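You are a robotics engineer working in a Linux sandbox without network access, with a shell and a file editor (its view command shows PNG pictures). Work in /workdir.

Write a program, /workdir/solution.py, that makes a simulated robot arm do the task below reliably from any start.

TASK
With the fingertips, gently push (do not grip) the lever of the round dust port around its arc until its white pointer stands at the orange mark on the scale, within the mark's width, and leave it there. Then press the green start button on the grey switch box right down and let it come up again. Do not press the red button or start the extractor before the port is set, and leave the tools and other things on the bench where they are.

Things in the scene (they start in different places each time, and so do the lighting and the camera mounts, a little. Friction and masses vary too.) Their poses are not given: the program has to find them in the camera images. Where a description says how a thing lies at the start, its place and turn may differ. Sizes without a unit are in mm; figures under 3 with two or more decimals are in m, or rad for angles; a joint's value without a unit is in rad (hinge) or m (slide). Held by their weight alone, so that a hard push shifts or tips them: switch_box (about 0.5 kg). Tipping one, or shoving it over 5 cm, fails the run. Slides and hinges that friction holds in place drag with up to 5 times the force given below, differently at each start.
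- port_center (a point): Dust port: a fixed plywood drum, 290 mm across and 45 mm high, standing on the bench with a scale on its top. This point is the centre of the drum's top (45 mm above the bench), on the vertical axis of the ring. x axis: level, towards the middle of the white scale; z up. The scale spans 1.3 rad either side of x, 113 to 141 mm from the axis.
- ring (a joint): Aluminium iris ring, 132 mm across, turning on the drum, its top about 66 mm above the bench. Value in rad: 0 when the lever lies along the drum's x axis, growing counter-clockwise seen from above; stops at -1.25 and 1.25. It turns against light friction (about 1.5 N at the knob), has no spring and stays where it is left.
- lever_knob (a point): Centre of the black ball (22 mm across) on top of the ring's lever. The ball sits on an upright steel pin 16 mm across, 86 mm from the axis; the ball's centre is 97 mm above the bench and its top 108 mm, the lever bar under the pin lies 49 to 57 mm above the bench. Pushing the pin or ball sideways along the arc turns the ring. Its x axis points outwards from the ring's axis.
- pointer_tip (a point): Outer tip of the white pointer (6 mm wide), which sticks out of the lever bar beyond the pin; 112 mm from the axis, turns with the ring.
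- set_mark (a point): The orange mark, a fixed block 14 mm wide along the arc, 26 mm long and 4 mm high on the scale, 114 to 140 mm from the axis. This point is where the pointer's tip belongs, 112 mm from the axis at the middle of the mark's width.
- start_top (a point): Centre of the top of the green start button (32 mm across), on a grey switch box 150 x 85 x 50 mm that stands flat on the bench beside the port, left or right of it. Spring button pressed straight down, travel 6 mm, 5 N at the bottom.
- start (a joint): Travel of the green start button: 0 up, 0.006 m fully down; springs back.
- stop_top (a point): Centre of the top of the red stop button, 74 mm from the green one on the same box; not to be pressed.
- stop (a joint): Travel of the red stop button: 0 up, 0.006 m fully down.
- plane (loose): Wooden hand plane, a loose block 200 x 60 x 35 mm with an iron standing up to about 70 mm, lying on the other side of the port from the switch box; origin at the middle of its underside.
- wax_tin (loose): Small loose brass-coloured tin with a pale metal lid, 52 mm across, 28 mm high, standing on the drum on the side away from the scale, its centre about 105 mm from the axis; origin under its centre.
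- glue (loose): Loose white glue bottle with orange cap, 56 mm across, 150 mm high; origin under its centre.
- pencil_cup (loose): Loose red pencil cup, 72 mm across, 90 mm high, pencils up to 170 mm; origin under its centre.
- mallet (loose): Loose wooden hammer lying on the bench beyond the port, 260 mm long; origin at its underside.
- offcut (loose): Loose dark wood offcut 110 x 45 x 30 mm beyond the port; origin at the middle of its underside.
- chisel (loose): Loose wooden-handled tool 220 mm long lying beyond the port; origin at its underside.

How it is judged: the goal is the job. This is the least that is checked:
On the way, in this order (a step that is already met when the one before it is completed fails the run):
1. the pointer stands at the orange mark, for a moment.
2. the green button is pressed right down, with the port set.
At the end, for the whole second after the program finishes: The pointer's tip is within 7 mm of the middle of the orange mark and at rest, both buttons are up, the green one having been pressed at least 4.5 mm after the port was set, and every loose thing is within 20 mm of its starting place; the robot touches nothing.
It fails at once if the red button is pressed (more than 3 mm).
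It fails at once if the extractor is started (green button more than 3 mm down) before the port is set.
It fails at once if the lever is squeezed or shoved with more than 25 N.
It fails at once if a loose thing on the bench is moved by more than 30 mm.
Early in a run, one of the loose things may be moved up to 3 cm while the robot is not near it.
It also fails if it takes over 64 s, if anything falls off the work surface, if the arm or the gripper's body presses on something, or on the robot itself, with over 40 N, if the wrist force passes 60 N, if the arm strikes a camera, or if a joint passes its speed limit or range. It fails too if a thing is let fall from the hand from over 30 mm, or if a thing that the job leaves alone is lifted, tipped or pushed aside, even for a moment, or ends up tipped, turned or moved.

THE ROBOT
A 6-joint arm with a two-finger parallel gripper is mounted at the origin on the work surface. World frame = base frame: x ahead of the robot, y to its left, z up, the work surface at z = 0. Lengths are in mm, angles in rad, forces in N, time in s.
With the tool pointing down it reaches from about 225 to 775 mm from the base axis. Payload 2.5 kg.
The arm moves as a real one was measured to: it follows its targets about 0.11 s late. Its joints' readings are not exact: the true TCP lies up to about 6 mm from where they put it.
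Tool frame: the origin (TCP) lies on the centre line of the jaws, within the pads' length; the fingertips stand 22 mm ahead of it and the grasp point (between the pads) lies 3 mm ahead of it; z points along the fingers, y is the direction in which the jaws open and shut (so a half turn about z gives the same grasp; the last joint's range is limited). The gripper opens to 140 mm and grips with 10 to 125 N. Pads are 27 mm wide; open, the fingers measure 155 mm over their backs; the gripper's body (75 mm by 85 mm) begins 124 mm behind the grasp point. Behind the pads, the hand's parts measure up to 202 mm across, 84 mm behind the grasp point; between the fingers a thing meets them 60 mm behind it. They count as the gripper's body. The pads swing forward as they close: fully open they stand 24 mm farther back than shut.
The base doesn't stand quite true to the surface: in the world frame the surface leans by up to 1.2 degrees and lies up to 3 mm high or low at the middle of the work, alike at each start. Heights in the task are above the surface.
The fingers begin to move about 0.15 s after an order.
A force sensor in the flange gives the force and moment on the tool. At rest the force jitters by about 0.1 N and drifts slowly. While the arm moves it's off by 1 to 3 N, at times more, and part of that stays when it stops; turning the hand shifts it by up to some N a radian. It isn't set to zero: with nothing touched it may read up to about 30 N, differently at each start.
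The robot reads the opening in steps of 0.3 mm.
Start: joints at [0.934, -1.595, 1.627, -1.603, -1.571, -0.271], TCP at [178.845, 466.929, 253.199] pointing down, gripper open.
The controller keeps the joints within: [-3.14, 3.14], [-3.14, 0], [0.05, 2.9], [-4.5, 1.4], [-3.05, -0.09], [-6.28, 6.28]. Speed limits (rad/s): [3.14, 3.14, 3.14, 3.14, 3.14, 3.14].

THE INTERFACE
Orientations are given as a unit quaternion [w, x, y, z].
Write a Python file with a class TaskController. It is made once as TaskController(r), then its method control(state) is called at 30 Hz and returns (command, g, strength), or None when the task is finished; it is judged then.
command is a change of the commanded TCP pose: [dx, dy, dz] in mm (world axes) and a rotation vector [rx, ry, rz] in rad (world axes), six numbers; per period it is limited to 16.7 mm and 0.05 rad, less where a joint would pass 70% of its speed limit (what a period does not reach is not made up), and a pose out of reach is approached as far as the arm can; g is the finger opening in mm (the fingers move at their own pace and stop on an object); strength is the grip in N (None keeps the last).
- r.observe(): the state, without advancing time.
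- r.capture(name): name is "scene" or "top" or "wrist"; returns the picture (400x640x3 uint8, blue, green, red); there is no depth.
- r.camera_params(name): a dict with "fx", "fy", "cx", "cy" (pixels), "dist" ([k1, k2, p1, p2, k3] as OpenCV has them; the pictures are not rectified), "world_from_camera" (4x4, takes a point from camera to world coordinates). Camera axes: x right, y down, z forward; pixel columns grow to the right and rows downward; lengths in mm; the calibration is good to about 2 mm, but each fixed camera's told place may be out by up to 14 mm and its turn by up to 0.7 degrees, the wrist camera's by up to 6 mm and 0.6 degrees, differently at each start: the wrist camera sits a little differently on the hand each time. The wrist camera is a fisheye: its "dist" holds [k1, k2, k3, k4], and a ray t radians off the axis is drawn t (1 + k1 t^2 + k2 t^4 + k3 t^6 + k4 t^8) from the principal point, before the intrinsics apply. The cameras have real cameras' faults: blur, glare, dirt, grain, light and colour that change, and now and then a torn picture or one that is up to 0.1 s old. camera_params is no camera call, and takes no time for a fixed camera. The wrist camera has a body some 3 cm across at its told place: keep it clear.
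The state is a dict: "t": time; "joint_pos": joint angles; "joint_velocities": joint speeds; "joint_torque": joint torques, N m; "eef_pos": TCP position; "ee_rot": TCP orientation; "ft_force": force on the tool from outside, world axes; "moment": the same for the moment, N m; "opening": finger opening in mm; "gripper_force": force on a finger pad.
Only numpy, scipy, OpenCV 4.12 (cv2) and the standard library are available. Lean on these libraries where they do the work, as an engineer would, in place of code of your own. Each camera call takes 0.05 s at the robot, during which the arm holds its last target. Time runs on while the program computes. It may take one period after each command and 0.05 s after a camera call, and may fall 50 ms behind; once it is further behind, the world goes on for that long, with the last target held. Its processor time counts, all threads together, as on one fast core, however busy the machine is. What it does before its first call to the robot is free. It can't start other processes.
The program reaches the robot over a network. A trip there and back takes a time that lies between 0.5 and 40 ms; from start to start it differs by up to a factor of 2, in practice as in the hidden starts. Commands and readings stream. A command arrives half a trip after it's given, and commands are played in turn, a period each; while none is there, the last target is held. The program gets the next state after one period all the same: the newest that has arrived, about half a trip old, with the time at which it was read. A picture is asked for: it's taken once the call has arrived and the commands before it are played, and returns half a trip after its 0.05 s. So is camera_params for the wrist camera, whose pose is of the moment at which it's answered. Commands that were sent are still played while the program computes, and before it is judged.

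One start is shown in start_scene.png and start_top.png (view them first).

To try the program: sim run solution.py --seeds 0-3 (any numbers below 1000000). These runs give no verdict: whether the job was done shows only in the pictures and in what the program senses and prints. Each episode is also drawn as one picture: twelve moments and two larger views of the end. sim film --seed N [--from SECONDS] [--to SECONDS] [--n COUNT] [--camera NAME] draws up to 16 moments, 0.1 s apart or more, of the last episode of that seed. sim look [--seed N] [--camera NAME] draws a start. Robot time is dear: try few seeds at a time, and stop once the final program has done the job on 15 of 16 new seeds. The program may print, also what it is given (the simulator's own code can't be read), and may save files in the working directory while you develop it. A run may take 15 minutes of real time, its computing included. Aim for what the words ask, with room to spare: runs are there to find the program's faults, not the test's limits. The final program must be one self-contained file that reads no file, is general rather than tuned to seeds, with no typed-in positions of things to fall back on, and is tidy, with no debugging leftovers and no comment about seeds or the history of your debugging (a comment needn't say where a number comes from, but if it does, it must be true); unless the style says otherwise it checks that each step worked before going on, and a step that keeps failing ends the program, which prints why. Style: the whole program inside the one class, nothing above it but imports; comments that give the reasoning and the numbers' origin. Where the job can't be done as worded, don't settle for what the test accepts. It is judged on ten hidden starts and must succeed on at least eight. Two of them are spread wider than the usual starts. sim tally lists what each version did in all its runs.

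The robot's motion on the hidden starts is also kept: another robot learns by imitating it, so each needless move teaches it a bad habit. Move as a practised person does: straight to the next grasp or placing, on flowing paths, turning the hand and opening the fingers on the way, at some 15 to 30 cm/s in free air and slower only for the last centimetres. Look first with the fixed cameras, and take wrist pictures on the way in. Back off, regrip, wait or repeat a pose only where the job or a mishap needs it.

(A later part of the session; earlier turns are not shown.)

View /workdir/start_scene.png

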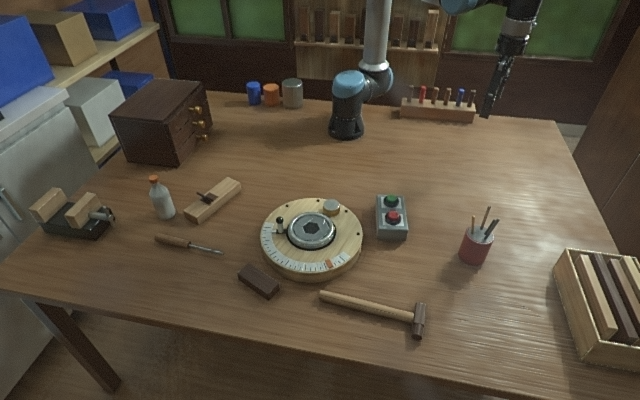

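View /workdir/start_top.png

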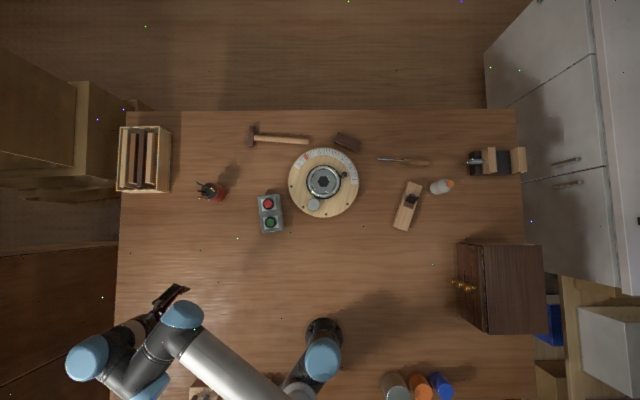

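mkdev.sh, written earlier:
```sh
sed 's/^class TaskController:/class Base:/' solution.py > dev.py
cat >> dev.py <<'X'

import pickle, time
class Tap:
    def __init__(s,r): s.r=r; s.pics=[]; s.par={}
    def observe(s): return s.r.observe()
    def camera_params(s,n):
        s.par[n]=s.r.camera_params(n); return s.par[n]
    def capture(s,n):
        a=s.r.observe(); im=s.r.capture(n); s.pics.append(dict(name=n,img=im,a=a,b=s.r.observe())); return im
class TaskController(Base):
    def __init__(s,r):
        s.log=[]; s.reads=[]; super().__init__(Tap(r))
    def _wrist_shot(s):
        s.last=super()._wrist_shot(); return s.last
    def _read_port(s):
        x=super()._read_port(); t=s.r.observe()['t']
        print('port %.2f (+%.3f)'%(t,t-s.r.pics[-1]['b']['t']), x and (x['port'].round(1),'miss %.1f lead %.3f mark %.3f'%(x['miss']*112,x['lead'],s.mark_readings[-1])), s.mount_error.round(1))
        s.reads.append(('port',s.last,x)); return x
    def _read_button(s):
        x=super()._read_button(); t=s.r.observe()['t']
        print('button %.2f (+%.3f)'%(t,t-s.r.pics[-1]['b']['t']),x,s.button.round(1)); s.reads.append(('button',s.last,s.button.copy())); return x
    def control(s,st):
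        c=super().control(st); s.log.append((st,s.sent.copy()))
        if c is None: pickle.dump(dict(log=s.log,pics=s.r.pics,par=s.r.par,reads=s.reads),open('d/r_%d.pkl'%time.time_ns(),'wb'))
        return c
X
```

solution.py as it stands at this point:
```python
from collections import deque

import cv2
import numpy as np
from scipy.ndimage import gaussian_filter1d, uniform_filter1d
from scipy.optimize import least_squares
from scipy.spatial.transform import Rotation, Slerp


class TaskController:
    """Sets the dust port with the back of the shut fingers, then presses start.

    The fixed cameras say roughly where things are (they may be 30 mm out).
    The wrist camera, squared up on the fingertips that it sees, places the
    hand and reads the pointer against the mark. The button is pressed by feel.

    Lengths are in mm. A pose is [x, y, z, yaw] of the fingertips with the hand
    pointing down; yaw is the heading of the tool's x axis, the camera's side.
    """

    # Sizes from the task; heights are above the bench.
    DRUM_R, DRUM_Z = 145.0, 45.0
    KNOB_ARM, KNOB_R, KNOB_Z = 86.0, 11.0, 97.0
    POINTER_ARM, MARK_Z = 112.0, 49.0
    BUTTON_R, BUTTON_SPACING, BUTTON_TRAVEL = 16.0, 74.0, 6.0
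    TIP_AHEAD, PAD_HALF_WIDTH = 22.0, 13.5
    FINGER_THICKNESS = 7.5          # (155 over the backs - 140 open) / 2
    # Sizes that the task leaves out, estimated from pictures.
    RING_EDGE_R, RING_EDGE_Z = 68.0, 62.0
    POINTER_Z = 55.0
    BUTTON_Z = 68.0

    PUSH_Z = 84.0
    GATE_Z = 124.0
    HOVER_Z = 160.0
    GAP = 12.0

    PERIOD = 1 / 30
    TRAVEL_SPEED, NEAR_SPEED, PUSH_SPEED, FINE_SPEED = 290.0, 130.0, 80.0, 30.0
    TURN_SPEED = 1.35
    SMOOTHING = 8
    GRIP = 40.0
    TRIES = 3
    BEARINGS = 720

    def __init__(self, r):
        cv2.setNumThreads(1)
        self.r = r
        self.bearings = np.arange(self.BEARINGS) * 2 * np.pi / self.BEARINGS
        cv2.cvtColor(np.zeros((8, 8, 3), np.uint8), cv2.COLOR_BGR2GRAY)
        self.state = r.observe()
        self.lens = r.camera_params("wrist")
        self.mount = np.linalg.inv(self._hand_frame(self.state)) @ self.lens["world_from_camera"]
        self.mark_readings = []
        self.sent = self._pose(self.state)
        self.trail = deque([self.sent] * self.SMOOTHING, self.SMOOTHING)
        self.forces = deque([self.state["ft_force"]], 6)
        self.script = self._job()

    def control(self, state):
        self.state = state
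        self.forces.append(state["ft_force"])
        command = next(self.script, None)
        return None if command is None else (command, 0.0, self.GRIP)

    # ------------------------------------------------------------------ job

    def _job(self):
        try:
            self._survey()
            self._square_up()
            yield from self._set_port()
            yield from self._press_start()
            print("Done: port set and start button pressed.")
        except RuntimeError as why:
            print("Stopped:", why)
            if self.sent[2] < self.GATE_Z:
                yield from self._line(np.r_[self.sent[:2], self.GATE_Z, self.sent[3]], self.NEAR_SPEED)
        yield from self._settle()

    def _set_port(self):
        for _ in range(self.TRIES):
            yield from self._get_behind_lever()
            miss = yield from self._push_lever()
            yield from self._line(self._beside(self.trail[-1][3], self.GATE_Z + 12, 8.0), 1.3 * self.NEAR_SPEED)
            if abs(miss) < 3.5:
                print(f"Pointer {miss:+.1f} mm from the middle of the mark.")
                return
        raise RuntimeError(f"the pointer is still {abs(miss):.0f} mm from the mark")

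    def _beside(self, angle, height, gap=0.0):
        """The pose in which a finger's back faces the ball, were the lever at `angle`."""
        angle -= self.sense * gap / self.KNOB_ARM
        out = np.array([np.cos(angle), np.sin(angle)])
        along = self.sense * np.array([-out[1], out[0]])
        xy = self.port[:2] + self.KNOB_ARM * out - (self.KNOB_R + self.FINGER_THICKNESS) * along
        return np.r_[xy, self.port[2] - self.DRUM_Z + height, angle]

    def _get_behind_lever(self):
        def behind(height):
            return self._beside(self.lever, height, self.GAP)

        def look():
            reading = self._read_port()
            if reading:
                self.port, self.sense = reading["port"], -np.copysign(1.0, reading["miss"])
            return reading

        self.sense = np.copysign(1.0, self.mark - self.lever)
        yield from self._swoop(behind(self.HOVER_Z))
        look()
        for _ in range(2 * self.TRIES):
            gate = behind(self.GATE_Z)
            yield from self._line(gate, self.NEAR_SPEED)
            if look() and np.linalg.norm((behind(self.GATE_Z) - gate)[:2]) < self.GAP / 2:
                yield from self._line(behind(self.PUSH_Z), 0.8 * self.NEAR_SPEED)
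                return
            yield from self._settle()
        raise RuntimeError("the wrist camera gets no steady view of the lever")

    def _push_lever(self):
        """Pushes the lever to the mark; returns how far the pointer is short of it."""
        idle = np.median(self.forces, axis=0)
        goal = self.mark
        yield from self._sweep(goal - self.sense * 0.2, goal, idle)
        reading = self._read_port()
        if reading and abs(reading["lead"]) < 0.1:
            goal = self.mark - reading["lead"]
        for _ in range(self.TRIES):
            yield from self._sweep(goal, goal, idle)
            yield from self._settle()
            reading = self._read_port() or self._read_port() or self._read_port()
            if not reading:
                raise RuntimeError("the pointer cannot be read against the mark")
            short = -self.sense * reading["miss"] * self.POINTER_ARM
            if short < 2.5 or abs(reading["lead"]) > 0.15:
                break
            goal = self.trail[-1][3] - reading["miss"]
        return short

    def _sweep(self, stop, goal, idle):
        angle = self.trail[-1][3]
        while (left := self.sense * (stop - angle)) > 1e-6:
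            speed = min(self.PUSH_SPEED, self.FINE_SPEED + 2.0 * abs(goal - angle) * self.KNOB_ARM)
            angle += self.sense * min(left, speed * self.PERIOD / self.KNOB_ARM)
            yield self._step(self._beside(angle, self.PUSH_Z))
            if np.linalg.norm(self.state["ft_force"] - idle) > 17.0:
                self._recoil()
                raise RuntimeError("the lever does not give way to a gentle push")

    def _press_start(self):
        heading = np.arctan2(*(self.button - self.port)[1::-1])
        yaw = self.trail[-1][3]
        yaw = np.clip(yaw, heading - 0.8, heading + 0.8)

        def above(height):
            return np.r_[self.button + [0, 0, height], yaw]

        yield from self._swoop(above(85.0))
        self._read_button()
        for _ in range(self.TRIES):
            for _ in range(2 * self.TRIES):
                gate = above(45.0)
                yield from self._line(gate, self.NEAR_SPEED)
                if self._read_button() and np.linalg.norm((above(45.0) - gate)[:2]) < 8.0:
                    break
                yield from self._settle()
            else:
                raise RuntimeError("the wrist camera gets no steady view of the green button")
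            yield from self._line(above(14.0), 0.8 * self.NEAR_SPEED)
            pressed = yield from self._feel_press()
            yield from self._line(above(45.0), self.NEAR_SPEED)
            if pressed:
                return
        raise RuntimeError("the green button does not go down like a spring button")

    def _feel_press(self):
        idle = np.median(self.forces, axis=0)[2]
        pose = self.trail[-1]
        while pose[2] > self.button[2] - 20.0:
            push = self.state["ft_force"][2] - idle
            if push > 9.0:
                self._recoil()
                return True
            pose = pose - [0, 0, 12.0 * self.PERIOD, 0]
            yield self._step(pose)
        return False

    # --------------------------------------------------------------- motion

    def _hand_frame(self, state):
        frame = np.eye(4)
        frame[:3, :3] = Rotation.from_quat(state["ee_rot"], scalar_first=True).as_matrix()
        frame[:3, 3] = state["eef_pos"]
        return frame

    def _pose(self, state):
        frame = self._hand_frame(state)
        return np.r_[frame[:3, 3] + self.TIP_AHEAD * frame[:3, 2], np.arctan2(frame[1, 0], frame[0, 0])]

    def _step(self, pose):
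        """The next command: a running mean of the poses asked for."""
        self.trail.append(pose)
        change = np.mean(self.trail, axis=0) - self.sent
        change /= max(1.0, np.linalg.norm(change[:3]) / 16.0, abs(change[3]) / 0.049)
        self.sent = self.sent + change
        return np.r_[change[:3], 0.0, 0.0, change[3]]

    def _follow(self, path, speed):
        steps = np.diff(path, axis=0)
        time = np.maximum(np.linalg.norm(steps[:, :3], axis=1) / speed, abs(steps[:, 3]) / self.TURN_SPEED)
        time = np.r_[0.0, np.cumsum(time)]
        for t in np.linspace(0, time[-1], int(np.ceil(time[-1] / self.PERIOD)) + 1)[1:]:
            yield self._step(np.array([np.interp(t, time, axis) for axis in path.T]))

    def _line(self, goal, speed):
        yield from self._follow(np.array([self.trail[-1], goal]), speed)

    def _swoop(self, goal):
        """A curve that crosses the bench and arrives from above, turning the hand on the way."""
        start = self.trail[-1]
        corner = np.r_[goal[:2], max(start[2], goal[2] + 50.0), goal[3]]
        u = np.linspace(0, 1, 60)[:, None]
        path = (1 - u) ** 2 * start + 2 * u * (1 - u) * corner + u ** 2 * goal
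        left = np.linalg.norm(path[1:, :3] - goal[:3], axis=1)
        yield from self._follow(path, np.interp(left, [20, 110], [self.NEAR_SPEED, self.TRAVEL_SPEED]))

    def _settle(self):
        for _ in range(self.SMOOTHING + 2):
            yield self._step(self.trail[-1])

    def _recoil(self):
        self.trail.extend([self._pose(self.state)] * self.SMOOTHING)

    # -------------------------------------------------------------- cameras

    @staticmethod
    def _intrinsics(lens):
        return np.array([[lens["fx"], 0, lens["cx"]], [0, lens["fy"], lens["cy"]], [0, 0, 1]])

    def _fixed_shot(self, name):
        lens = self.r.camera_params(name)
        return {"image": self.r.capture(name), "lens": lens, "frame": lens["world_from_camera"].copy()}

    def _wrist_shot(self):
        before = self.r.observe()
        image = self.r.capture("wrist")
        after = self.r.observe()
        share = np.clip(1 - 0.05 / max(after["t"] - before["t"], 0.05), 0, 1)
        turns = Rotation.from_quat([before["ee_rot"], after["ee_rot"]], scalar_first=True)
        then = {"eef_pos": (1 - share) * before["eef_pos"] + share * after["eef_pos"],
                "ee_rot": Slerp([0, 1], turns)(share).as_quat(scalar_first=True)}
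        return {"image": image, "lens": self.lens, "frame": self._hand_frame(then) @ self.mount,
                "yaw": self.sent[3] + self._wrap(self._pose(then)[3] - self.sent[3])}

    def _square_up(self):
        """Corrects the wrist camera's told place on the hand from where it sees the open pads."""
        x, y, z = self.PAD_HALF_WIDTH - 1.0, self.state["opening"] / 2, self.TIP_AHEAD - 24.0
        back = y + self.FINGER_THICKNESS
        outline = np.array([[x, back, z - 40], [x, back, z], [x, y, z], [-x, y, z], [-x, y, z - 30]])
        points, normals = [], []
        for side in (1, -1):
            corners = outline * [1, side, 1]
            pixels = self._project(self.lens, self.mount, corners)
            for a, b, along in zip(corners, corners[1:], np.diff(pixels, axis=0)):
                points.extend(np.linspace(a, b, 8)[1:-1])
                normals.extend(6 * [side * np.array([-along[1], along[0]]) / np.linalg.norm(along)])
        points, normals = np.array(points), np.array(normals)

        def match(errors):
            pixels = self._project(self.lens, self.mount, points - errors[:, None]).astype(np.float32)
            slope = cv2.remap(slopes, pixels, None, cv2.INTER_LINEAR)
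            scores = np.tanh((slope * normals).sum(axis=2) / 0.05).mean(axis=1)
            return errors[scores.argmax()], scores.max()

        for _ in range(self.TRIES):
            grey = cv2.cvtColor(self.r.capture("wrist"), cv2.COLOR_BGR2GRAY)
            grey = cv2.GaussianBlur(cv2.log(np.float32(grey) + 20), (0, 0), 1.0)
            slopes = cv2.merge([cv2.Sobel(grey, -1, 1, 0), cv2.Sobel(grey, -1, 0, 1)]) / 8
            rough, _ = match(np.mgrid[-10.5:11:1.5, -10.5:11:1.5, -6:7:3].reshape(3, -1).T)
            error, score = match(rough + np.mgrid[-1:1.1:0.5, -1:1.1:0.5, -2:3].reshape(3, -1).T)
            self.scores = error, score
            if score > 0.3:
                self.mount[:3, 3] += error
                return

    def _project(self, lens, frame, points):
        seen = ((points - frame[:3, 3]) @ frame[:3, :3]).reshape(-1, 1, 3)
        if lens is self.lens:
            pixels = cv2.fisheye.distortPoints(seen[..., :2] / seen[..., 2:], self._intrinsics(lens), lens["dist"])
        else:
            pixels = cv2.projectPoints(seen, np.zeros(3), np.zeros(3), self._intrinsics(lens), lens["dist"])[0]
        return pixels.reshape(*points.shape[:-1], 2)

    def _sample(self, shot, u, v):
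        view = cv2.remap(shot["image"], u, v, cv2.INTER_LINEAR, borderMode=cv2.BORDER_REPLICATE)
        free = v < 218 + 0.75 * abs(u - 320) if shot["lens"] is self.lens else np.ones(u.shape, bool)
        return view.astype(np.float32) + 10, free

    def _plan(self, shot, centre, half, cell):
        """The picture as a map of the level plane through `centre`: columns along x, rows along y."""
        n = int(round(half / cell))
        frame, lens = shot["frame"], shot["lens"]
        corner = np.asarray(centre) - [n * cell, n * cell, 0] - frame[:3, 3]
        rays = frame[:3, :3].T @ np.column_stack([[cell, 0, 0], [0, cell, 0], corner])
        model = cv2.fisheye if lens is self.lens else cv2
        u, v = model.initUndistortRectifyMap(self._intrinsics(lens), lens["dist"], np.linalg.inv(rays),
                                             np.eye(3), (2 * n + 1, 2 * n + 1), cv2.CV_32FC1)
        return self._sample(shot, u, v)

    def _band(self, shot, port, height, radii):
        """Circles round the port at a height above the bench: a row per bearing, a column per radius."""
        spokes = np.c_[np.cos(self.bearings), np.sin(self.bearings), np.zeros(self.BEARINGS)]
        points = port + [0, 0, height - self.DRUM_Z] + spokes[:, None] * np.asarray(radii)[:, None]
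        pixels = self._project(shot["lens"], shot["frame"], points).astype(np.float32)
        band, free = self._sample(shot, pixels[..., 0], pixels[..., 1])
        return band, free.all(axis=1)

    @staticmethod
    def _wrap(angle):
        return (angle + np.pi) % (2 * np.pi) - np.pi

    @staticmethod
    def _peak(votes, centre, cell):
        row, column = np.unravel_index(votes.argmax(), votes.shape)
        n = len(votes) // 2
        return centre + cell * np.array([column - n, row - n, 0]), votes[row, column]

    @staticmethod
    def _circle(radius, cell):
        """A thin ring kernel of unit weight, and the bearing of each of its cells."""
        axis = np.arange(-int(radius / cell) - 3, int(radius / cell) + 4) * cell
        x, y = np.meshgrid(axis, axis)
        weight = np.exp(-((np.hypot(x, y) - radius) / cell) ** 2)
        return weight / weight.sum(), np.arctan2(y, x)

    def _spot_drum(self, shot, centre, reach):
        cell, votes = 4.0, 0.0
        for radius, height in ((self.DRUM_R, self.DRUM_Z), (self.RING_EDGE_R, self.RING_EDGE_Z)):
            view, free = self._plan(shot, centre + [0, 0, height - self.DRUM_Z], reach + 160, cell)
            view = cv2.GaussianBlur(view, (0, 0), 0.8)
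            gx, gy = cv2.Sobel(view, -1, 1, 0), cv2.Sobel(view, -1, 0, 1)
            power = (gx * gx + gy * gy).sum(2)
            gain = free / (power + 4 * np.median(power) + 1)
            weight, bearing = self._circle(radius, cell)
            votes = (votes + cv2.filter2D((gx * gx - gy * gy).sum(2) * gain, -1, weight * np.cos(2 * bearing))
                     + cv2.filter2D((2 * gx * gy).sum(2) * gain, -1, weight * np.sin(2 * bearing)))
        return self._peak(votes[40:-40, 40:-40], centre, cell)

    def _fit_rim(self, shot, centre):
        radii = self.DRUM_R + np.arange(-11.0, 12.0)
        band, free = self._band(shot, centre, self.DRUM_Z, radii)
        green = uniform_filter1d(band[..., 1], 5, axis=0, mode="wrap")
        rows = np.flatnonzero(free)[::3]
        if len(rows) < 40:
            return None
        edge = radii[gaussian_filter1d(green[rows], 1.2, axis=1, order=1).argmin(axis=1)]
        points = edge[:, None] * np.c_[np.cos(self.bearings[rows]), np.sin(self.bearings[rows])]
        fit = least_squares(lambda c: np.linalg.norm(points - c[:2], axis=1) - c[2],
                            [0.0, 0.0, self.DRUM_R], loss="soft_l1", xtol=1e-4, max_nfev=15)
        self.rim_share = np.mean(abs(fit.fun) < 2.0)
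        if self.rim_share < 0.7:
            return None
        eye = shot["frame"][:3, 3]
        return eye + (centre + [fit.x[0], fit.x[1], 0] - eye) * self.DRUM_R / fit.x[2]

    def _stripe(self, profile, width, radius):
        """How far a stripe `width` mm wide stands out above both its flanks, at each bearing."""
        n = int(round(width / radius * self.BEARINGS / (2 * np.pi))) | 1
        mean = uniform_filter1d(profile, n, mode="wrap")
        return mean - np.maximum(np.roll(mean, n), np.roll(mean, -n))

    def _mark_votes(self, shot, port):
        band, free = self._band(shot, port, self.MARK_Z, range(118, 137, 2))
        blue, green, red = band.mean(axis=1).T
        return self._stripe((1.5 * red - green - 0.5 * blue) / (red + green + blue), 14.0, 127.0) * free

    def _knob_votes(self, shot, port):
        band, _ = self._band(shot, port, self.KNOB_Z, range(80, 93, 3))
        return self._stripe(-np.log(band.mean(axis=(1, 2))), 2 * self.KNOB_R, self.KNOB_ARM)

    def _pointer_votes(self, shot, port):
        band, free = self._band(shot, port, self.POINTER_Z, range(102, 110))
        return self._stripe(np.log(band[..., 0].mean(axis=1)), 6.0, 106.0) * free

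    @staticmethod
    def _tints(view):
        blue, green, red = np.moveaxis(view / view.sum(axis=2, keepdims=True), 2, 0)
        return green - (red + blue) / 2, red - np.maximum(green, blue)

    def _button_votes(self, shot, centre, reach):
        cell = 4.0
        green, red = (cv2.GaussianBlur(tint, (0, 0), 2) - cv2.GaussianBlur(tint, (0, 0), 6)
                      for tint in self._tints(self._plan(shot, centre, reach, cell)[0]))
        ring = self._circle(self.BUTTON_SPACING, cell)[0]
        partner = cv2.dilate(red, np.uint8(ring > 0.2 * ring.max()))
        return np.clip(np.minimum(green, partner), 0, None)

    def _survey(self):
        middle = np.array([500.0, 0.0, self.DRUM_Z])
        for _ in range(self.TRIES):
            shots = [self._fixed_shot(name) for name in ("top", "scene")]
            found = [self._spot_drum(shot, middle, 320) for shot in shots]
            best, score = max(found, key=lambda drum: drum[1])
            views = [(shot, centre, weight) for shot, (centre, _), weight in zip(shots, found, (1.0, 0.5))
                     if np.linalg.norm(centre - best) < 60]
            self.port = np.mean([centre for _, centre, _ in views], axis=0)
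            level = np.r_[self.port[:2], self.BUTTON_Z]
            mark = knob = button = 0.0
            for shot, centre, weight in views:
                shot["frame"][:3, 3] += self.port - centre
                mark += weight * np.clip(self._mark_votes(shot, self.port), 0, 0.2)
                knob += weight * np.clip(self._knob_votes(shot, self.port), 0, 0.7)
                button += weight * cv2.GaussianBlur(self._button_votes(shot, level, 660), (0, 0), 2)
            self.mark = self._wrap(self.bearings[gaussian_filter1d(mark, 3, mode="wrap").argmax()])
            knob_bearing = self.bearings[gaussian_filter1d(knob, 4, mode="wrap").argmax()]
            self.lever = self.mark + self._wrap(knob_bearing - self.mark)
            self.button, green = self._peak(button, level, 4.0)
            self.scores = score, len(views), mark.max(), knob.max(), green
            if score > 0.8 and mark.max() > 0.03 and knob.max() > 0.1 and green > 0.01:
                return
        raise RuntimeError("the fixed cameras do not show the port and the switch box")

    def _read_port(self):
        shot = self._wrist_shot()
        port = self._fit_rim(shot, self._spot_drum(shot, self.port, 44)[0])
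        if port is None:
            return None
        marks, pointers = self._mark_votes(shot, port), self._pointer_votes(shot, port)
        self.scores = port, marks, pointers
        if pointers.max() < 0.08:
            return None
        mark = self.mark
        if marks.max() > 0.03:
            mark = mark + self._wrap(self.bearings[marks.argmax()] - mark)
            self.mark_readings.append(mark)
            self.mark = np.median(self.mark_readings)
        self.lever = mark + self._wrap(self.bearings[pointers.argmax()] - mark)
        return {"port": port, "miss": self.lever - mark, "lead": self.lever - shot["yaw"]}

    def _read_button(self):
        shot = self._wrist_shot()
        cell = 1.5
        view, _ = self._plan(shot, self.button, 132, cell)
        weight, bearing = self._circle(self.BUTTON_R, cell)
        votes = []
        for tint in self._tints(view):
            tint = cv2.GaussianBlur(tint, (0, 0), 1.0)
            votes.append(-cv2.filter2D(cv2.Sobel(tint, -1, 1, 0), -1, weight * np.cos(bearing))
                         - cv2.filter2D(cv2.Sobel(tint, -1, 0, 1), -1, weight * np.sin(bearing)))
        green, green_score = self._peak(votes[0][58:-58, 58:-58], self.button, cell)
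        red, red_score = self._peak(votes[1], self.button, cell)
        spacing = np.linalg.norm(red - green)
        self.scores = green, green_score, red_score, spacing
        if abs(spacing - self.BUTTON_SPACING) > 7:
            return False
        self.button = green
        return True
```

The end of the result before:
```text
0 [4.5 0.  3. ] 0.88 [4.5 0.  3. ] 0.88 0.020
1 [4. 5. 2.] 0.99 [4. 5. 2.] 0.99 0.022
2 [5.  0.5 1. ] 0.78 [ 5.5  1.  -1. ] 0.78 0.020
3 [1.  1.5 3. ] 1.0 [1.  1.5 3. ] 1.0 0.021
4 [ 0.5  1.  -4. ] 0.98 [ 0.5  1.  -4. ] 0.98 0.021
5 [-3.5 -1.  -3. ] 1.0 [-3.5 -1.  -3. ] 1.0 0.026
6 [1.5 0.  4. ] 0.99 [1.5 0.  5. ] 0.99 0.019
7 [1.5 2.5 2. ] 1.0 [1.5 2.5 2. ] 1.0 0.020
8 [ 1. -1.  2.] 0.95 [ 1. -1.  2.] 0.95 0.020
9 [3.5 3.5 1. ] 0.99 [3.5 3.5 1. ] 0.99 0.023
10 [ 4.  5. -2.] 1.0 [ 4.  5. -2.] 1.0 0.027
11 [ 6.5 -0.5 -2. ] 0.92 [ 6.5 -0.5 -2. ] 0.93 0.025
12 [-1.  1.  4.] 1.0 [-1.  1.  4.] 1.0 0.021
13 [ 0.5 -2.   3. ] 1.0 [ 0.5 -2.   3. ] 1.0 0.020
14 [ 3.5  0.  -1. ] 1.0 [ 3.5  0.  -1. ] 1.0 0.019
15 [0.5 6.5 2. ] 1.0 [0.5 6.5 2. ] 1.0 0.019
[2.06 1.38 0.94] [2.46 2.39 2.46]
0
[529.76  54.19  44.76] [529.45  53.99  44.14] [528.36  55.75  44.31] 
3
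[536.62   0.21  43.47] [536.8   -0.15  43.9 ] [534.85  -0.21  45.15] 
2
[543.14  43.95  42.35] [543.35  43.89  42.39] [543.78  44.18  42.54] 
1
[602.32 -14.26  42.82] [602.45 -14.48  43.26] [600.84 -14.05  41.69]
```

```bash
cd /workdir; sed -i 's/if score > 0.3:/if score > 0.5:/' solution.py; sed -i 's/, s.mount_error.round(1))/)/' mkdev.sh; sh mkdev.sh; sim run dev.py --seeds 1
cat > lg.py <<'E'
import pickle,glob,sys,numpy as np
np.set_printoptions(precision=1,suppress=True,linewidth=200)
d=pickle.load(open(sorted(glob.glob('d/r_*.pkl'))[int(sys.argv[1])],'rb'))
L=d['log'];f0=L[0][0]['ft_force']
for i,(s,c) in enumerate(L):
    if float(sys.argv[2])<=s['t']<=float(sys.argv[3]):
        p=L[i-1][0]; v=np.linalg.norm(s['eef_pos']-p['eef_pos'])/max(s['t']-p['t'],1e-3)
        print('%.2f'%s['t'],s['eef_pos']-[0,0,22],'cmdz %.1f'%c[2],'v %3.0f'%v,'F',s['ft_force']-f0,s['opening'])
E
python3 lg.py -1 2.8 30
```

```text
seed 1: ran (11.84 s)
  peaks (forces smoothed over 0.04 s; joint_speed as a share of its limit): {'wrist_N': 13.63, 'joint_speed': 0.26}
  printed:
    port 3.06 (+0.000) (array([603.1, -14.7,  42.4]), 'miss -152.5 lead 0.132 mark 1.082')
    port 3.46 (+0.000) (array([602.6, -14.8,  42.1]), 'miss -151.5 lead 0.169 mark 1.082')
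    port 5.32 (+0.000) (array([601.3, -14.1,  44.3]), 'miss -44.0 lead -0.006 mark 1.073')
    port 6.11 (+0.000) (array([600.9, -14.2,  44.2]), 'miss 0.0 lead -0.012 mark 1.073')
    Pointer -0.0 mm from the middle of the mark.
    button 8.13 (+0.000) True [533. 401.  68.]
    button 8.53 (+0.000) True [533.  402.5  68. ]
    Done: port set and start button pressed.
seed 1 drawn, picture: /workdir/pics/film_22_1.png
1 run
2.83 [645.7 -23.1 190.7] cmdz 182.3 v 192 F [-8.   0.8  1.2] 0.0
2.86 [649.6 -27.3 188.8] cmdz 180.1 v 182 F [-6.9  1.8 -0.6] 0.0
2.89 [653.4 -31.2 186.9] cmdz 177.7 v 172 F [-8.5  2.1  0.8] 0.0
2.92 [656.9 -34.9 185. ] cmdz 175.0 v 163 F [-8.7  1.1  0.9] 0.0
2.96 [660.1 -38.4 182.9] cmdz 172.0 v 155 F [-9.7  0.8  0.7] 0.0
2.99 [663.1 -41.5 180.7] cmdz 168.9 v 147 F [-9.   1.1  0.2] 0.0
3.09 [669.6 -48.6 174. ] cmdz 165.5 v 117 F [-7.9  1.1 -1.8] 0.0
3.12 [670.7 -49.7 172.6] cmdz 161.9 v  62 F [-8.3  1.6  1.2] 0.0
3.16 [671.9 -50.9 171.1] cmdz 158.2 v  68 F [-7.6  1.6  1.3] 0.0
3.19 [673.1 -52.2 168.9] cmdz 154.3 v  85 F [-7.6  1.6  0.3] 0.0
3.23 [674.1 -53.6 166. ] cmdz 150.4 v 101 F [-6.9  2.1  0.2] 0.0
3.26 [675.  -55.  162.8] cmdz 146.5 v 110 F [-7.1  2.3  0.2] 0.0
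3.29 [675.6 -56.3 159.2] cmdz 142.6 v 114 F [-7.2  2.6 -0. ] 0.0
3.33 [675.9 -57.4 155.5] cmdz 138.8 v 118 F [-8.2  2.2  0.2] 0.0
3.36 [676.1 -58.5 151.7] cmdz 134.9 v 120 F [-9.4  1.7  0.3] 0.0
3.39 [676.  -59.5 147.8] cmdz 131.1 v 119 F [-7.6  1.   0.5] 0.0
3.49 [675.2 -62.1 137.7] cmdz 127.4 v 104 F [-8.   1.  -1.9] 0.0
3.52 [675.1 -62.6 135.9] cmdz 123.7 v  56 F [-8.9  2.2  0.5] 0.0
3.56 [675.2 -63.1 134. ] cmdz 120.1 v  60 F [-8.2  1.8  0.9] 0.0
3.59 [675.1 -63.8 131.4] cmdz 116.6 v  80 F [-7.9  1.9 -0.1] 0.0
3.62 [674.9 -64.4 128.3] cmdz 113.1 v  96 F [-7.5  1.2 -0.5] 0.0
3.66 [674.7 -64.9 124.9] cmdz 109.7 v 104 F [-8.3  1.5 -0.3] 0.0
3.69 [674.5 -65.4 121.4] cmdz 106.3 v 106 F [-8.8  1.1 -0.4] 0.0
3.73 [674.4 -65.8 117.9] cmdz 102.9 v 107 F [-7.1  2.1 -0.5] 0.0
3.76 [674.3 -66.1 114.4] cmdz 99.6 v 105 F [-7.3  1.8 -0.3] 0.0
3.79 [674.2 -66.2 110.9] cmdz 96.2 v 103 F [-7.2  1.8  0.6] 0.0
3.83 [674.2 -66.3 107.5] cmdz 92.9 v 102 F [-7.7  1.4 -0.1] 0.0
3.86 [674.2 -66.3 104.2] cmdz 89.9 v 101 F [-8.4  1.6  0. ] 0.0
3.89 [674.1 -66.3 100.8] cmdz 87.4 v 101 F [-8.5  1.2  0.7] 0.0
3.92 [674.1 -66.2  97.4] cmdz 85.3 v 100 F [-9.   1.4 -0.9] 0.0
3.96 [674.2 -66.   94.3] cmdz 83.6 v  96 F [-9.   1.4 -1.3] 0.0
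3.99 [674.4 -65.7  91.3] cmdz 82.4 v  89 F [-9.4  1.3 -0.1] 0.0
4.03 [674.7 -65.2  88.7] cmdz 81.5 v  80 F [-9.6  1.4 -0.4] 0.0
4.06 [675.2 -64.4  86.6] cmdz 81.1 v  71 F [-7.4  1.5  0.2] 0.0
4.09 [675.8 -63.3  84.7] cmdz 81.1 v  67 F [-7.9  0.9 -0.6] 0.0
4.12 [676.6 -61.9  83.3] cmdz 81.1 v  64 F [-8.2  0.1  0.1] 0.0
4.16 [677.6 -60.2  82.3] cmdz 81.1 v  65 F [-7.5  0.6  0.5] 0.0
4.19 [678.7 -58.3  81.7] cmdz 81.1 v  69 F [-8.5 -0.4 -0.2] 0.0
4.22 [679.8 -56.1  81.4] cmdz 81.1 v  74 F [-7.6 -0.4 -0.2] -0.0
4.26 [680.9 -54.1  81.2] cmdz 81.1 v  68 F [-10.6  -4.4   2.8] -0.0
4.29 [682.  -51.9  81.2] cmdz 81.1 v  76 F [-9.7 -2.5  3.1] -0.0
4.33 [683.1 -49.5  81.2] cmdz 81.1 v  80 F [-9.9 -3.1  2.5] -0.0
4.36 [684.1 -47.   81.2] cmdz 81.1 v  80 F [-8.6 -3.4  3.9] -0.0
4.39 [685.1 -44.4  81.2] cmdz 81.1 v  81 F [-10.   -3.5   4.3] -0.0
4.42 [685.9 -41.9  81.2] cmdz 81.1 v  81 F [-9.5 -4.9  3.6] -0.0
4.46 [686.7 -39.3  81.2] cmdz 81.1 v  81 F [-9.3 -3.6  2.7] -0.0
4.49 [687.4 -36.7  81.2] cmdz 81.1 v  81 F [-9.  -2.7  3. ] -0.0
4.53 [688.1 -34.1  81.2] cmdz 81.1 v  81 F [-6.9 -3.3  2.6] -0.0
4.56 [688.6 -31.4  81.2] cmdz 81.1 v  81 F [-7.8 -4.3  3.4] -0.0
4.59 [689.1 -28.7  81.2] cmdz 81.1 v  81 F [-8.2 -5.2  3.3] -0.0
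4.62 [689.5 -26.1  81.2] cmdz 81.1 v  81 F [-6.2 -4.7  2.5] -0.0
4.66 [689.8 -23.4  81.2] cmdz 81.1 v  81 F [-6.4 -5.4  1.9] -0.0
4.69 [690.  -20.7  81.2] cmdz 81.1 v  81 F [-6.2 -6.2  1. ] -0.0
4.72 [690.1 -18.   81.3] cmdz 81.1 v  82 F [-6.6 -5.2  3.2] -0.0
4.76 [690.2 -15.3  81.3] cmdz 81.1 v  81 F [-6.2 -5.9  2.4] -0.0
4.79 [690.1 -12.5  81.3] cmdz 81.1 v  81 F [-7.2 -5.4  2.7] -0.0
4.83 [690.   -9.8  81.3] cmdz 81.1 v  82 F [-6.  -4.5  1.5] -0.0
4.86 [689.8  -7.1  81.3] cmdz 81.1 v  81 F [-5.5 -4.5  2.3] -0.0
4.89 [689.5  -4.4  81.3] cmdz 81.1 v  81 F [-5.4 -5.6  1.5] -0.0
4.92 [689.1  -1.8  81.3] cmdz 81.1 v  82 F [-5.9 -5.3  1. ] -0.0
4.96 [688.7   0.9  81.3] cmdz 81.1 v  81 F [-6.5 -6.9  1.8] -0.0
4.99 [688.1   3.6  81.3] cmdz 81.1 v  81 F [-5.5 -6.2  3.1] -0.0
5.03 [687.5   6.2  81.3] cmdz 81.1 v  81 F [-4.8 -6.3  2.2] -0.0
5.06 [686.8   8.8  81.3] cmdz 81.1 v  82 F [-5.9 -5.5  1.9] -0.0
5.09 [686.   11.4  81.3] cmdz 81.1 v  81 F [-4.7 -5.4  2.4] -0.0
5.12 [685.1  14.   81.3] cmdz 81.1 v  81 F [-3.1 -6.4  2.6] -0.0
5.16 [684.2  16.5  81.3] cmdz 81.1 v  81 F [-3.7 -7.1  2.4] -0.0
5.19 [683.2  19.   81.3] cmdz 81.1 v  81 F [-2.8 -6.1  3.2] -0.0
5.22 [682.1  21.5  81.3] cmdz 81.1 v  81 F [-2.4 -4.4  2.1] -0.0
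5.26 [680.9  24.   81.3] cmdz 81.1 v  81 F [-2.6 -4.4 -0.2] -0.0
5.35 [677.8  29.8  81.3] cmdz 81.1 v  72 F [-2.7 -5.8  1.4] -0.0
5.38 [677.2  31.   81.4] cmdz 81.1 v  42 F [-2.  -6.2  0.7] -0.0
5.42 [676.4  32.2  81.4] cmdz 81.1 v  44 F [-1.2 -6.3  0.8] -0.0
5.45 [675.3  33.8  81.4] cmdz 81.1 v  55 F [-0.6 -5.7  1.5] -0.0
5.48 [674.2  35.5  81.4] cmdz 81.1 v  63 F [-0.8 -4.8  2. ] -0.0
5.52 [672.9  37.2  81.4] cmdz 81.1 v  65 F [-0.7 -4.9  2.9] -0.0
5.55 [671.6  39.   81.4] cmdz 81.1 v  65 F [ 0.7 -5.3  2.4] -0.0
5.58 [670.3  40.6  81.4] cmdz 81.1 v  64 F [ 0.3 -4.5  1.3] -0.0
5.62 [669.   42.2  81.4] cmdz 81.1 v  60 F [-0.6 -4.   1.5] -0.0
5.65 [667.8  43.6  81.4] cmdz 81.1 v  57 F [ 0.9 -4.7  0.5] -0.0
5.68 [666.5  45.   81.4] cmdz 81.1 v  54 F [ 0.4 -4.3  0.8] -0.0
5.72 [665.4  46.2  81.4] cmdz 81.1 v  51 F [-0.4 -4.5  0.3] -0.0
5.75 [664.3  47.4  81.4] cmdz 81.1 v  47 F [ 0.7 -3.1  1.1] -0.0
5.78 [663.3  48.4  81.4] cmdz 81.1 v  43 F [ 0.9 -4.2  0.8] -0.0
5.82 [662.3  49.3  81.4] cmdz 81.1 v  38 F [ 0.2 -4.2  0.7] -0.0
5.85 [661.5  50.   81.4] cmdz 81.1 v  33 F [ 0.6 -4.4  1.1] -0.0
5.88 [660.9  50.7  81.5] cmdz 81.1 v  27 F [ 0.7 -4.   1.1] -0.0
5.92 [660.4  51.2  81.4] cmdz 81.1 v  22 F [ 0.2 -3.6  1.2] -0.0
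5.95 [659.9  51.6  81.4] cmdz 81.1 v  18 F [ 0.4 -3.4  1.1] -0.0
5.98 [659.6  51.8  81.4] cmdz 81.1 v  12 F [-0.2 -4.4  1.5] -0.0
6.02 [659.4  52.   81.4] cmdz 81.1 v   7 F [ 0.8 -3.4  1.4] -0.0
6.05 [659.3  52.1  81.4] cmdz 81.8 v   4 F [ 1.2 -4.   1.8] -0.0
6.14 [659.2  52.2  81.4] cmdz 83.1 v   1 F [ 1.1 -3.8  1.7] -0.0
6.17 [659.2  52.2  81.5] cmdz 85.0 v   1 F [ 1.  -3.8  1.1] -0.0
6.21 [659.2  52.2  81.7] cmdz 87.6 v   7 F [ 1.2 -3.4 -1.4] -0.0
6.24 [659.1  52.1  82.2] cmdz 90.9 v  15 F [ 1.8 -1.7 -3. ] -0.0
6.28 [659.2  52.2  83.2] cmdz 94.8 v  31 F [ 1.5 -1.5 -2.9] -0.0
6.31 [659.3  52.1  84.9] cmdz 99.3 v  51 F [ 0.4 -0.8 -2.4] -0.0
6.34 [659.5  52.   87.3] cmdz 104.5 v  72 F [-1.8 -0.1 -1.9] -0.0
6.38 [659.8  51.7  90.3] cmdz 109.7 v  92 F [-1.8  0.5 -1.5] -0.0
6.41 [660.3  51.4  94. ] cmdz 114.9 v 112 F [-0.4  0.8 -0.1] -0.0
6.44 [660.8  50.9  98.3] cmdz 119.7 v 130 F [-0.   0.3 -1. ] -0.0
6.47 [661.4  50.4 103. ] cmdz 124.0 v 143 F [ 0.  -0.7 -1.9] -0.0
6.51 [662.   50.  107.9] cmdz 127.9 v 150 F [-0.2 -1.4 -0.5] -0.0
6.54 [662.4  50.  112.9] cmdz 131.3 v 148 F [-0.7 -0.1 -0.2] -0.0
6.58 [662.6  50.6 117.6] cmdz 134.3 v 143 F [-1.5 -1.   0.9] -0.0
6.61 [662.4  52.2 122. ] cmdz 136.9 v 140 F [-0.9 -1.7 -1. ] -0.0
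6.64 [661.7  54.9 125.9] cmdz 139.0 v 144 F [-0.7 -2.6  0.3] 0.0
6.67 [660.6  58.7 129.5] cmdz 140.6 v 160 F [-1.2 -3.2  0.4] -0.0
6.71 [659.   63.6 132.6] cmdz 142.2 v 182 F [-2.2 -4.8  2.4] 0.0
6.74 [657.   69.7 135.3] cmdz 143.8 v 210 F [-0.3 -4.   1.7] 0.0
6.78 [654.5  76.9 137.6] cmdz 145.4 v 239 F [-1.6 -1.2 -0.6] 0.0
6.81 [651.7  84.9 139.6] cmdz 147.0 v 261 F [-1.1 -0.6 -2. ] -0.0
6.84 [648.7  93.4 141.4] cmdz 148.5 v 274 F [-0.9  0.1 -2.5] -0.0
6.88 [645.7 102.1 143.1] cmdz 150.1 v 282 F [ 0.5 -1.3  0.3] -0.0
6.91 [642.5 110.9 144.8] cmdz 151.6 v 285 F [-2.2 -1.  -1. ] -0.0
6.94 [639.4 119.8 146.4] cmdz 153.1 v 286 F [-2.   0.1  0.7] -0.0
6.97 [636.3 128.7 148. ] cmdz 154.5 v 287 F [-2.3  0.1  0.6] -0.0
7.01 [633.1 137.5 149.5] cmdz 155.9 v 287 F [-2.2 -1.  -0.5] -0.0
7.04 [629.9 146.5 151. ] cmdz 157.3 v 287 F [ 0.1 -0.1 -0.4] -0.0
7.08 [626.8 155.4 152.5] cmdz 158.7 v 288 F [-0.8 -0.2  1.9] -0.0
7.11 [623.6 164.3 154. ] cmdz 160.0 v 288 F [-1.6  1.5  0.9] -0.0
7.14 [620.4 173.2 155.4] cmdz 161.3 v 286 F [-1.1  1.   0.5] -0.0
7.17 [617.3 182.2 156.8] cmdz 162.6 v 288 F [-2.3  0.1 -0.5] -0.0
7.21 [614.1 191.1 158.2] cmdz 163.8 v 287 F [-1.9 -0.9 -1.2] -0.0
7.24 [610.9 200.  159.6] cmdz 165.0 v 287 F [-1.3 -2.  -1.3] -0.0
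7.28 [607.7 209.  160.9] cmdz 166.1 v 288 F [-0.4 -2.8 -0.8] -0.0
7.31 [604.5 217.9 162.1] cmdz 167.2 v 287 F [-2.  -2.3  0.4] -0.0
7.34 [601.4 226.8 163.4] cmdz 168.2 v 286 F [-2.5 -1.6  0.3] -0.0
7.38 [598.2 235.8 164.6] cmdz 169.2 v 288 F [-2.2 -1.4  0.5] -0.0
7.41 [595.  244.7 165.7] cmdz 170.1 v 287 F [-1.6 -2.4  0.6] -0.0
7.44 [591.8 253.7 166.8] cmdz 170.9 v 287 F [-1.   0.   1.6] -0.0
7.47 [588.6 262.7 167.8] cmdz 171.6 v 287 F [-0.5 -1.1  2.5] -0.0
7.51 [585.5 271.6 168.8] cmdz 172.2 v 287 F [-1.1 -2.5  1.2] -0.0
7.54 [582.3 280.5 169.7] cmdz 172.7 v 284 F [-2.4 -1.   0.8] -0.0
7.58 [579.2 289.3 170.5] cmdz 173.1 v 282 F [-1.8 -1.   0.1] -0.0
7.61 [576.1 298.  171.3] cmdz 173.3 v 278 F [-1.5 -0.9 -1.1] -0.0
7.64 [573.  306.5 171.9] cmdz 173.5 v 271 F [-2.4 -1.   0.8] -0.0
7.67 [570.1 314.8 172.4] cmdz 173.5 v 264 F [-0.6 -2.8  0.2] -0.0
7.71 [567.2 322.8 172.8] cmdz 173.4 v 255 F [-0.7 -0.9  0.5] -0.0
7.74 [564.5 330.4 173.2] cmdz 173.2 v 244 F [-1.7 -1.9  2.9] -0.0
7.78 [561.9 337.8 173.3] cmdz 172.9 v 234 F [-1.2 -1.4  1.6] -0.0
7.81 [559.4 344.7 173.4] cmdz 172.4 v 222 F [-1.9  0.3  2. ] -0.0
7.84 [557.  351.3 173.4] cmdz 171.8 v 210 F [-2.2  1.1  1.3] -0.0
7.88 [554.8 357.6 173.2] cmdz 171.1 v 199 F [-1.1  0.1 -0. ] -0.0
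7.91 [552.7 363.5 172.9] cmdz 170.1 v 189 F [-1.6 -0.9  1.3] -0.0
7.94 [550.7 369.1 172.5] cmdz 169.0 v 179 F [-0.1 -1.   2.1] -0.0
7.97 [548.8 374.4 171.9] cmdz 167.5 v 169 F [-0.5  0.1  1.3] -0.0
8.01 [547.  379.4 171.2] cmdz 165.7 v 161 F [-1.9  0.3  1.3] -0.0
8.04 [545.3 384.1 170.3] cmdz 163.4 v 152 F [-2.1 -0.1 -0.2] -0.0
8.07 [543.7 388.5 169.1] cmdz 160.8 v 145 F [-2.4  0.5  1.2] -0.0
8.17 [540.2 398.  165.1] cmdz 157.8 v 118 F [-0.9  0.2 -0.5] -0.0
8.20 [539.5 399.8 164. ] cmdz 154.5 v  67 F [-0.7  0.2  0.1] -0.0
8.23 [539.  401.5 162.7] cmdz 150.8 v  68 F [-1.1 -0.1  0.5] -0.0
8.27 [538.4 403.3 160.7] cmdz 147.0 v  81 F [-1.6 -0.6  1. ] -0.0
8.30 [537.7 404.9 158.2] cmdz 143.0 v  92 F [-1.8  0.6  2.1] -0.0
8.33 [537.  406.1 155.2] cmdz 139.0 v 100 F [-1.5 -0.4  1.2] -0.0
8.37 [536.5 406.9 151.8] cmdz 135.0 v 106 F [-1.8  0.1  1.8] -0.0
8.40 [536.  407.2 148.1] cmdz 131.0 v 112 F [-0.3  0.   1.4] -0.0
8.43 [535.5 407.2 144.3] cmdz 127.0 v 116 F [-0.8  0.3  0.7] -0.0
8.47 [535.2 406.7 140.3] cmdz 123.1 v 119 F [-0.7 -0.1  0.1] -0.0
8.57 [534.1 404.7 130. ] cmdz 119.2 v 106 F [-1.3 -0.5 -1.4] -0.0
8.60 [534.  404.4 128.1] cmdz 115.4 v  56 F [-1.5  0.8  0.4] -0.0
8.63 [534.  404.  126.1] cmdz 111.7 v  62 F [-1.2  0.3  1.8] -0.0
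8.67 [534.  403.6 123.4] cmdz 108.0 v  81 F [-1.6  0.   0.9] -0.0
8.70 [533.8 403.1 120.1] cmdz 104.5 v  99 F [-0.9 -0.6  0.2] -0.0
8.73 [533.6 402.6 116.6] cmdz 100.9 v 107 F [-0.3 -0.8  0. ] -0.0
8.77 [533.4 402.2 113. ] cmdz 97.5 v 109 F [-0.4 -0.5  0.5] -0.0
8.80 [533.3 401.9 109.4] cmdz 94.1 v 109 F [-0.8 -1.   0.4] -0.0
8.83 [533.2 401.8 105.8] cmdz 91.0 v 107 F [-0.6 -1.3  0.7] -0.0
8.87 [533.1 401.8 102.3] cmdz 88.3 v 106 F [-1.7 -1.2  0.7] -0.0
8.90 [533.  401.9  98.8] cmdz 86.0 v 104 F [-1.8 -1.1 -0.6] -0.0
8.93 [533.  402.   95.5] cmdz 84.1 v 100 F [-1.9 -0.2 -0.9] -0.0
8.97 [533.  402.   92.4] cmdz 82.5 v  92 F [-1.3 -1.  -0.1] -0.0
9.00 [532.9 402.1  89.6] cmdz 81.4 v  83 F [-1.1 -0.8 -0.3] -0.0
9.03 [532.9 402.2  87.2] cmdz 80.6 v  73 F [-0.9 -1.  -0.4] -0.0
9.07 [532.9 402.3  85.2] cmdz 80.2 v  61 F [-0.8 -0.4  0.1] -0.0
9.10 [532.9 402.3  83.5] cmdz 79.8 v  50 F [-1.1 -1.   0. ] -0.0
9.13 [532.9 402.4  82.3] cmdz 79.4 v  37 F [-1.3 -0.5  0.7] -0.0
9.17 [532.9 402.4  81.3] cmdz 79.0 v  29 F [-1.1 -0.8  0.4] -0.0
9.20 [532.9 402.4  80.6] cmdz 78.6 v  21 F [-0.6 -0.3  1. ] -0.0
9.23 [532.9 402.5  80. ] cmdz 78.2 v  16 F [-0.7 -0.3  1. ] 0.0
9.27 [533.  402.5  79.6] cmdz 77.8 v  14 F [-0.9 -0.1  0.5] -0.0
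9.30 [533.  402.5  79.2] cmdz 77.4 v  12 F [-1.1 -0.1  2.1] 0.0
9.33 [533.  402.5  78.8] cmdz 77.0 v  11 F [-1.8 -0.6  2.5] 0.0
9.37 [533.  402.5  78.4] cmdz 76.6 v  11 F [-1.8 -1.   2.7] 0.0
9.40 [533.  402.5  78.1] cmdz 76.2 v  11 F [-2.1 -0.6  2.3] 0.0
9.43 [533.  402.5  77.7] cmdz 75.8 v  11 F [-2.  -0.7  3. ] 0.0
9.47 [533.  402.5  77.3] cmdz 75.4 v  11 F [-2.1 -0.7  3. ] 0.0
9.50 [533.  402.5  76.9] cmdz 75.0 v  12 F [-2.1 -0.9  3.1] 0.0
9.53 [533.  402.5  76.5] cmdz 74.6 v  11 F [-2.6 -0.9  3.5] 0.0
9.57 [533.  402.5  76.2] cmdz 74.2 v  12 F [-2.2 -0.9  4.1] 0.0
9.60 [533.  402.5  75.8] cmdz 73.8 v  12 F [-2.5 -0.6  4.4] 0.0
9.63 [533.  402.6  75.4] cmdz 73.4 v  11 F [-2.4 -0.7  4.2] 0.0
9.67 [533.  402.6  75. ] cmdz 73.0 v  11 F [-2.1 -0.9  4.6] 0.0
9.70 [533.  402.6  74.7] cmdz 72.6 v  11 F [-2.2 -0.8  5.1] 0.0
9.73 [533.  402.6  74.3] cmdz 72.2 v  12 F [-2.3 -0.8  5.3] 0.0
9.77 [533.  402.6  73.9] cmdz 71.8 v  11 F [-2.5 -0.8  5.7] 0.0
9.80 [533.  402.6  73.5] cmdz 71.4 v  11 F [-3.  -1.2  6.1] 0.0
9.83 [533.  402.6  73.1] cmdz 71.0 v  11 F [-3.1 -1.1  7.6] 0.0
9.87 [533.1 402.7  73. ] cmdz 73.5 v   6 F [-3.8 -1.5 12.9] 0.0
9.90 [533.3 402.8  72.9] cmdz 74.5 v   6 F [-4.8 -1.8 15.2] 0.0
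9.93 [533.3 402.8  73. ] cmdz 76.0 v   3 F [-4.2 -1.4 13. ] 0.0
9.97 [533.3 402.8  73.3] cmdz 78.0 v  10 F [-2.1 -0.5  4.2] 0.0
10.00 [533.3 402.8  73.9] cmdz 80.5 v  18 F [-1.  -0.1  3.9] 0.0
10.03 [533.3 402.8  74.9] cmdz 83.5 v  30 F [-0.7 -0.6  3.4] -0.0
10.07 [533.3 402.7  76.3] cmdz 87.0 v  42 F [ 0.2 -0.2  2.4] -0.0
10.10 [533.3 402.7  78.1] cmdz 91.0 v  55 F [ 0.9 -0.1  1.1] -0.0
10.13 [533.2 402.7  80.4] cmdz 95.0 v  68 F [-0.4 -0.9 -0.4] -0.0
10.17 [533.1 402.6  83.1] cmdz 99.0 v  80 F [-1.1 -0.   0.2] -0.0
10.20 [533.  402.6  86.2] cmdz 102.5 v  95 F [-0.7 -0.1  0.3] -0.0
10.23 [533.  402.6  89.8] cmdz 105.5 v 108 F [-0.8 -0.7  1. ] -0.0
10.27 [533.1 402.6  93.6] cmdz 108.0 v 113 F [ 0.  -1.3  1. ] -0.0
10.30 [533.1 402.6  97.4] cmdz 110.0 v 112 F [ 0.8 -1.5  0.1] -0.0
10.33 [533.1 402.6 100.8] cmdz 111.5 v 105 F [-0.1 -1.2 -0. ] -0.0
10.37 [533.2 402.6 103.9] cmdz 112.5 v  93 F [-0.6 -0.9  0.8] -0.0
10.40 [533.2 402.6 106.6] cmdz 113.0 v  79 F [-0.5 -0.5 -0. ] -0.0
10.43 [533.2 402.6 108.8] cmdz 113.0 v  66 F [-0.9 -0.3  1.3] -0.0
10.47 [533.2 402.6 110.4] cmdz 113.0 v  50 F [-0.6 -0.5  0.4] -0.0
10.50 [533.2 402.6 111.6] cmdz 113.0 v  35 F [-0.4 -0.2  0.3] -0.0
10.53 [533.1 402.6 112.3] cmdz 113.0 v  22 F [-0.8 -0.4 -0.2] -0.0
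```

View /workdir/pics/film_22_1.png

```bash
cd /workdir; cat > pv.py <<'E'
import pickle,glob,sys,numpy as np,cv2
n=int(sys.argv[1]); rows=[]
for f in sorted(glob.glob('d/r_*.pkl'))[-n:]:
    d=pickle.load(open(f,'rb')); ims=[cv2.resize(s['image'][130:290,230:390],None,fx=2,fy=2,interpolation=cv2.INTER_CUBIC) for k,s,x in d['reads']]
    ims=(ims+[ims[0]*0]*7)[:7] if len(ims)<=7 else ims[-7:]
    rows.append((255*(np.hstack(ims)/255.)**.8).astype('u1'))
cv2.imwrite('pics/pv.png',np.vstack(rows))
E
python3 pv.py 1
```

View /workdir/pics/pv.png

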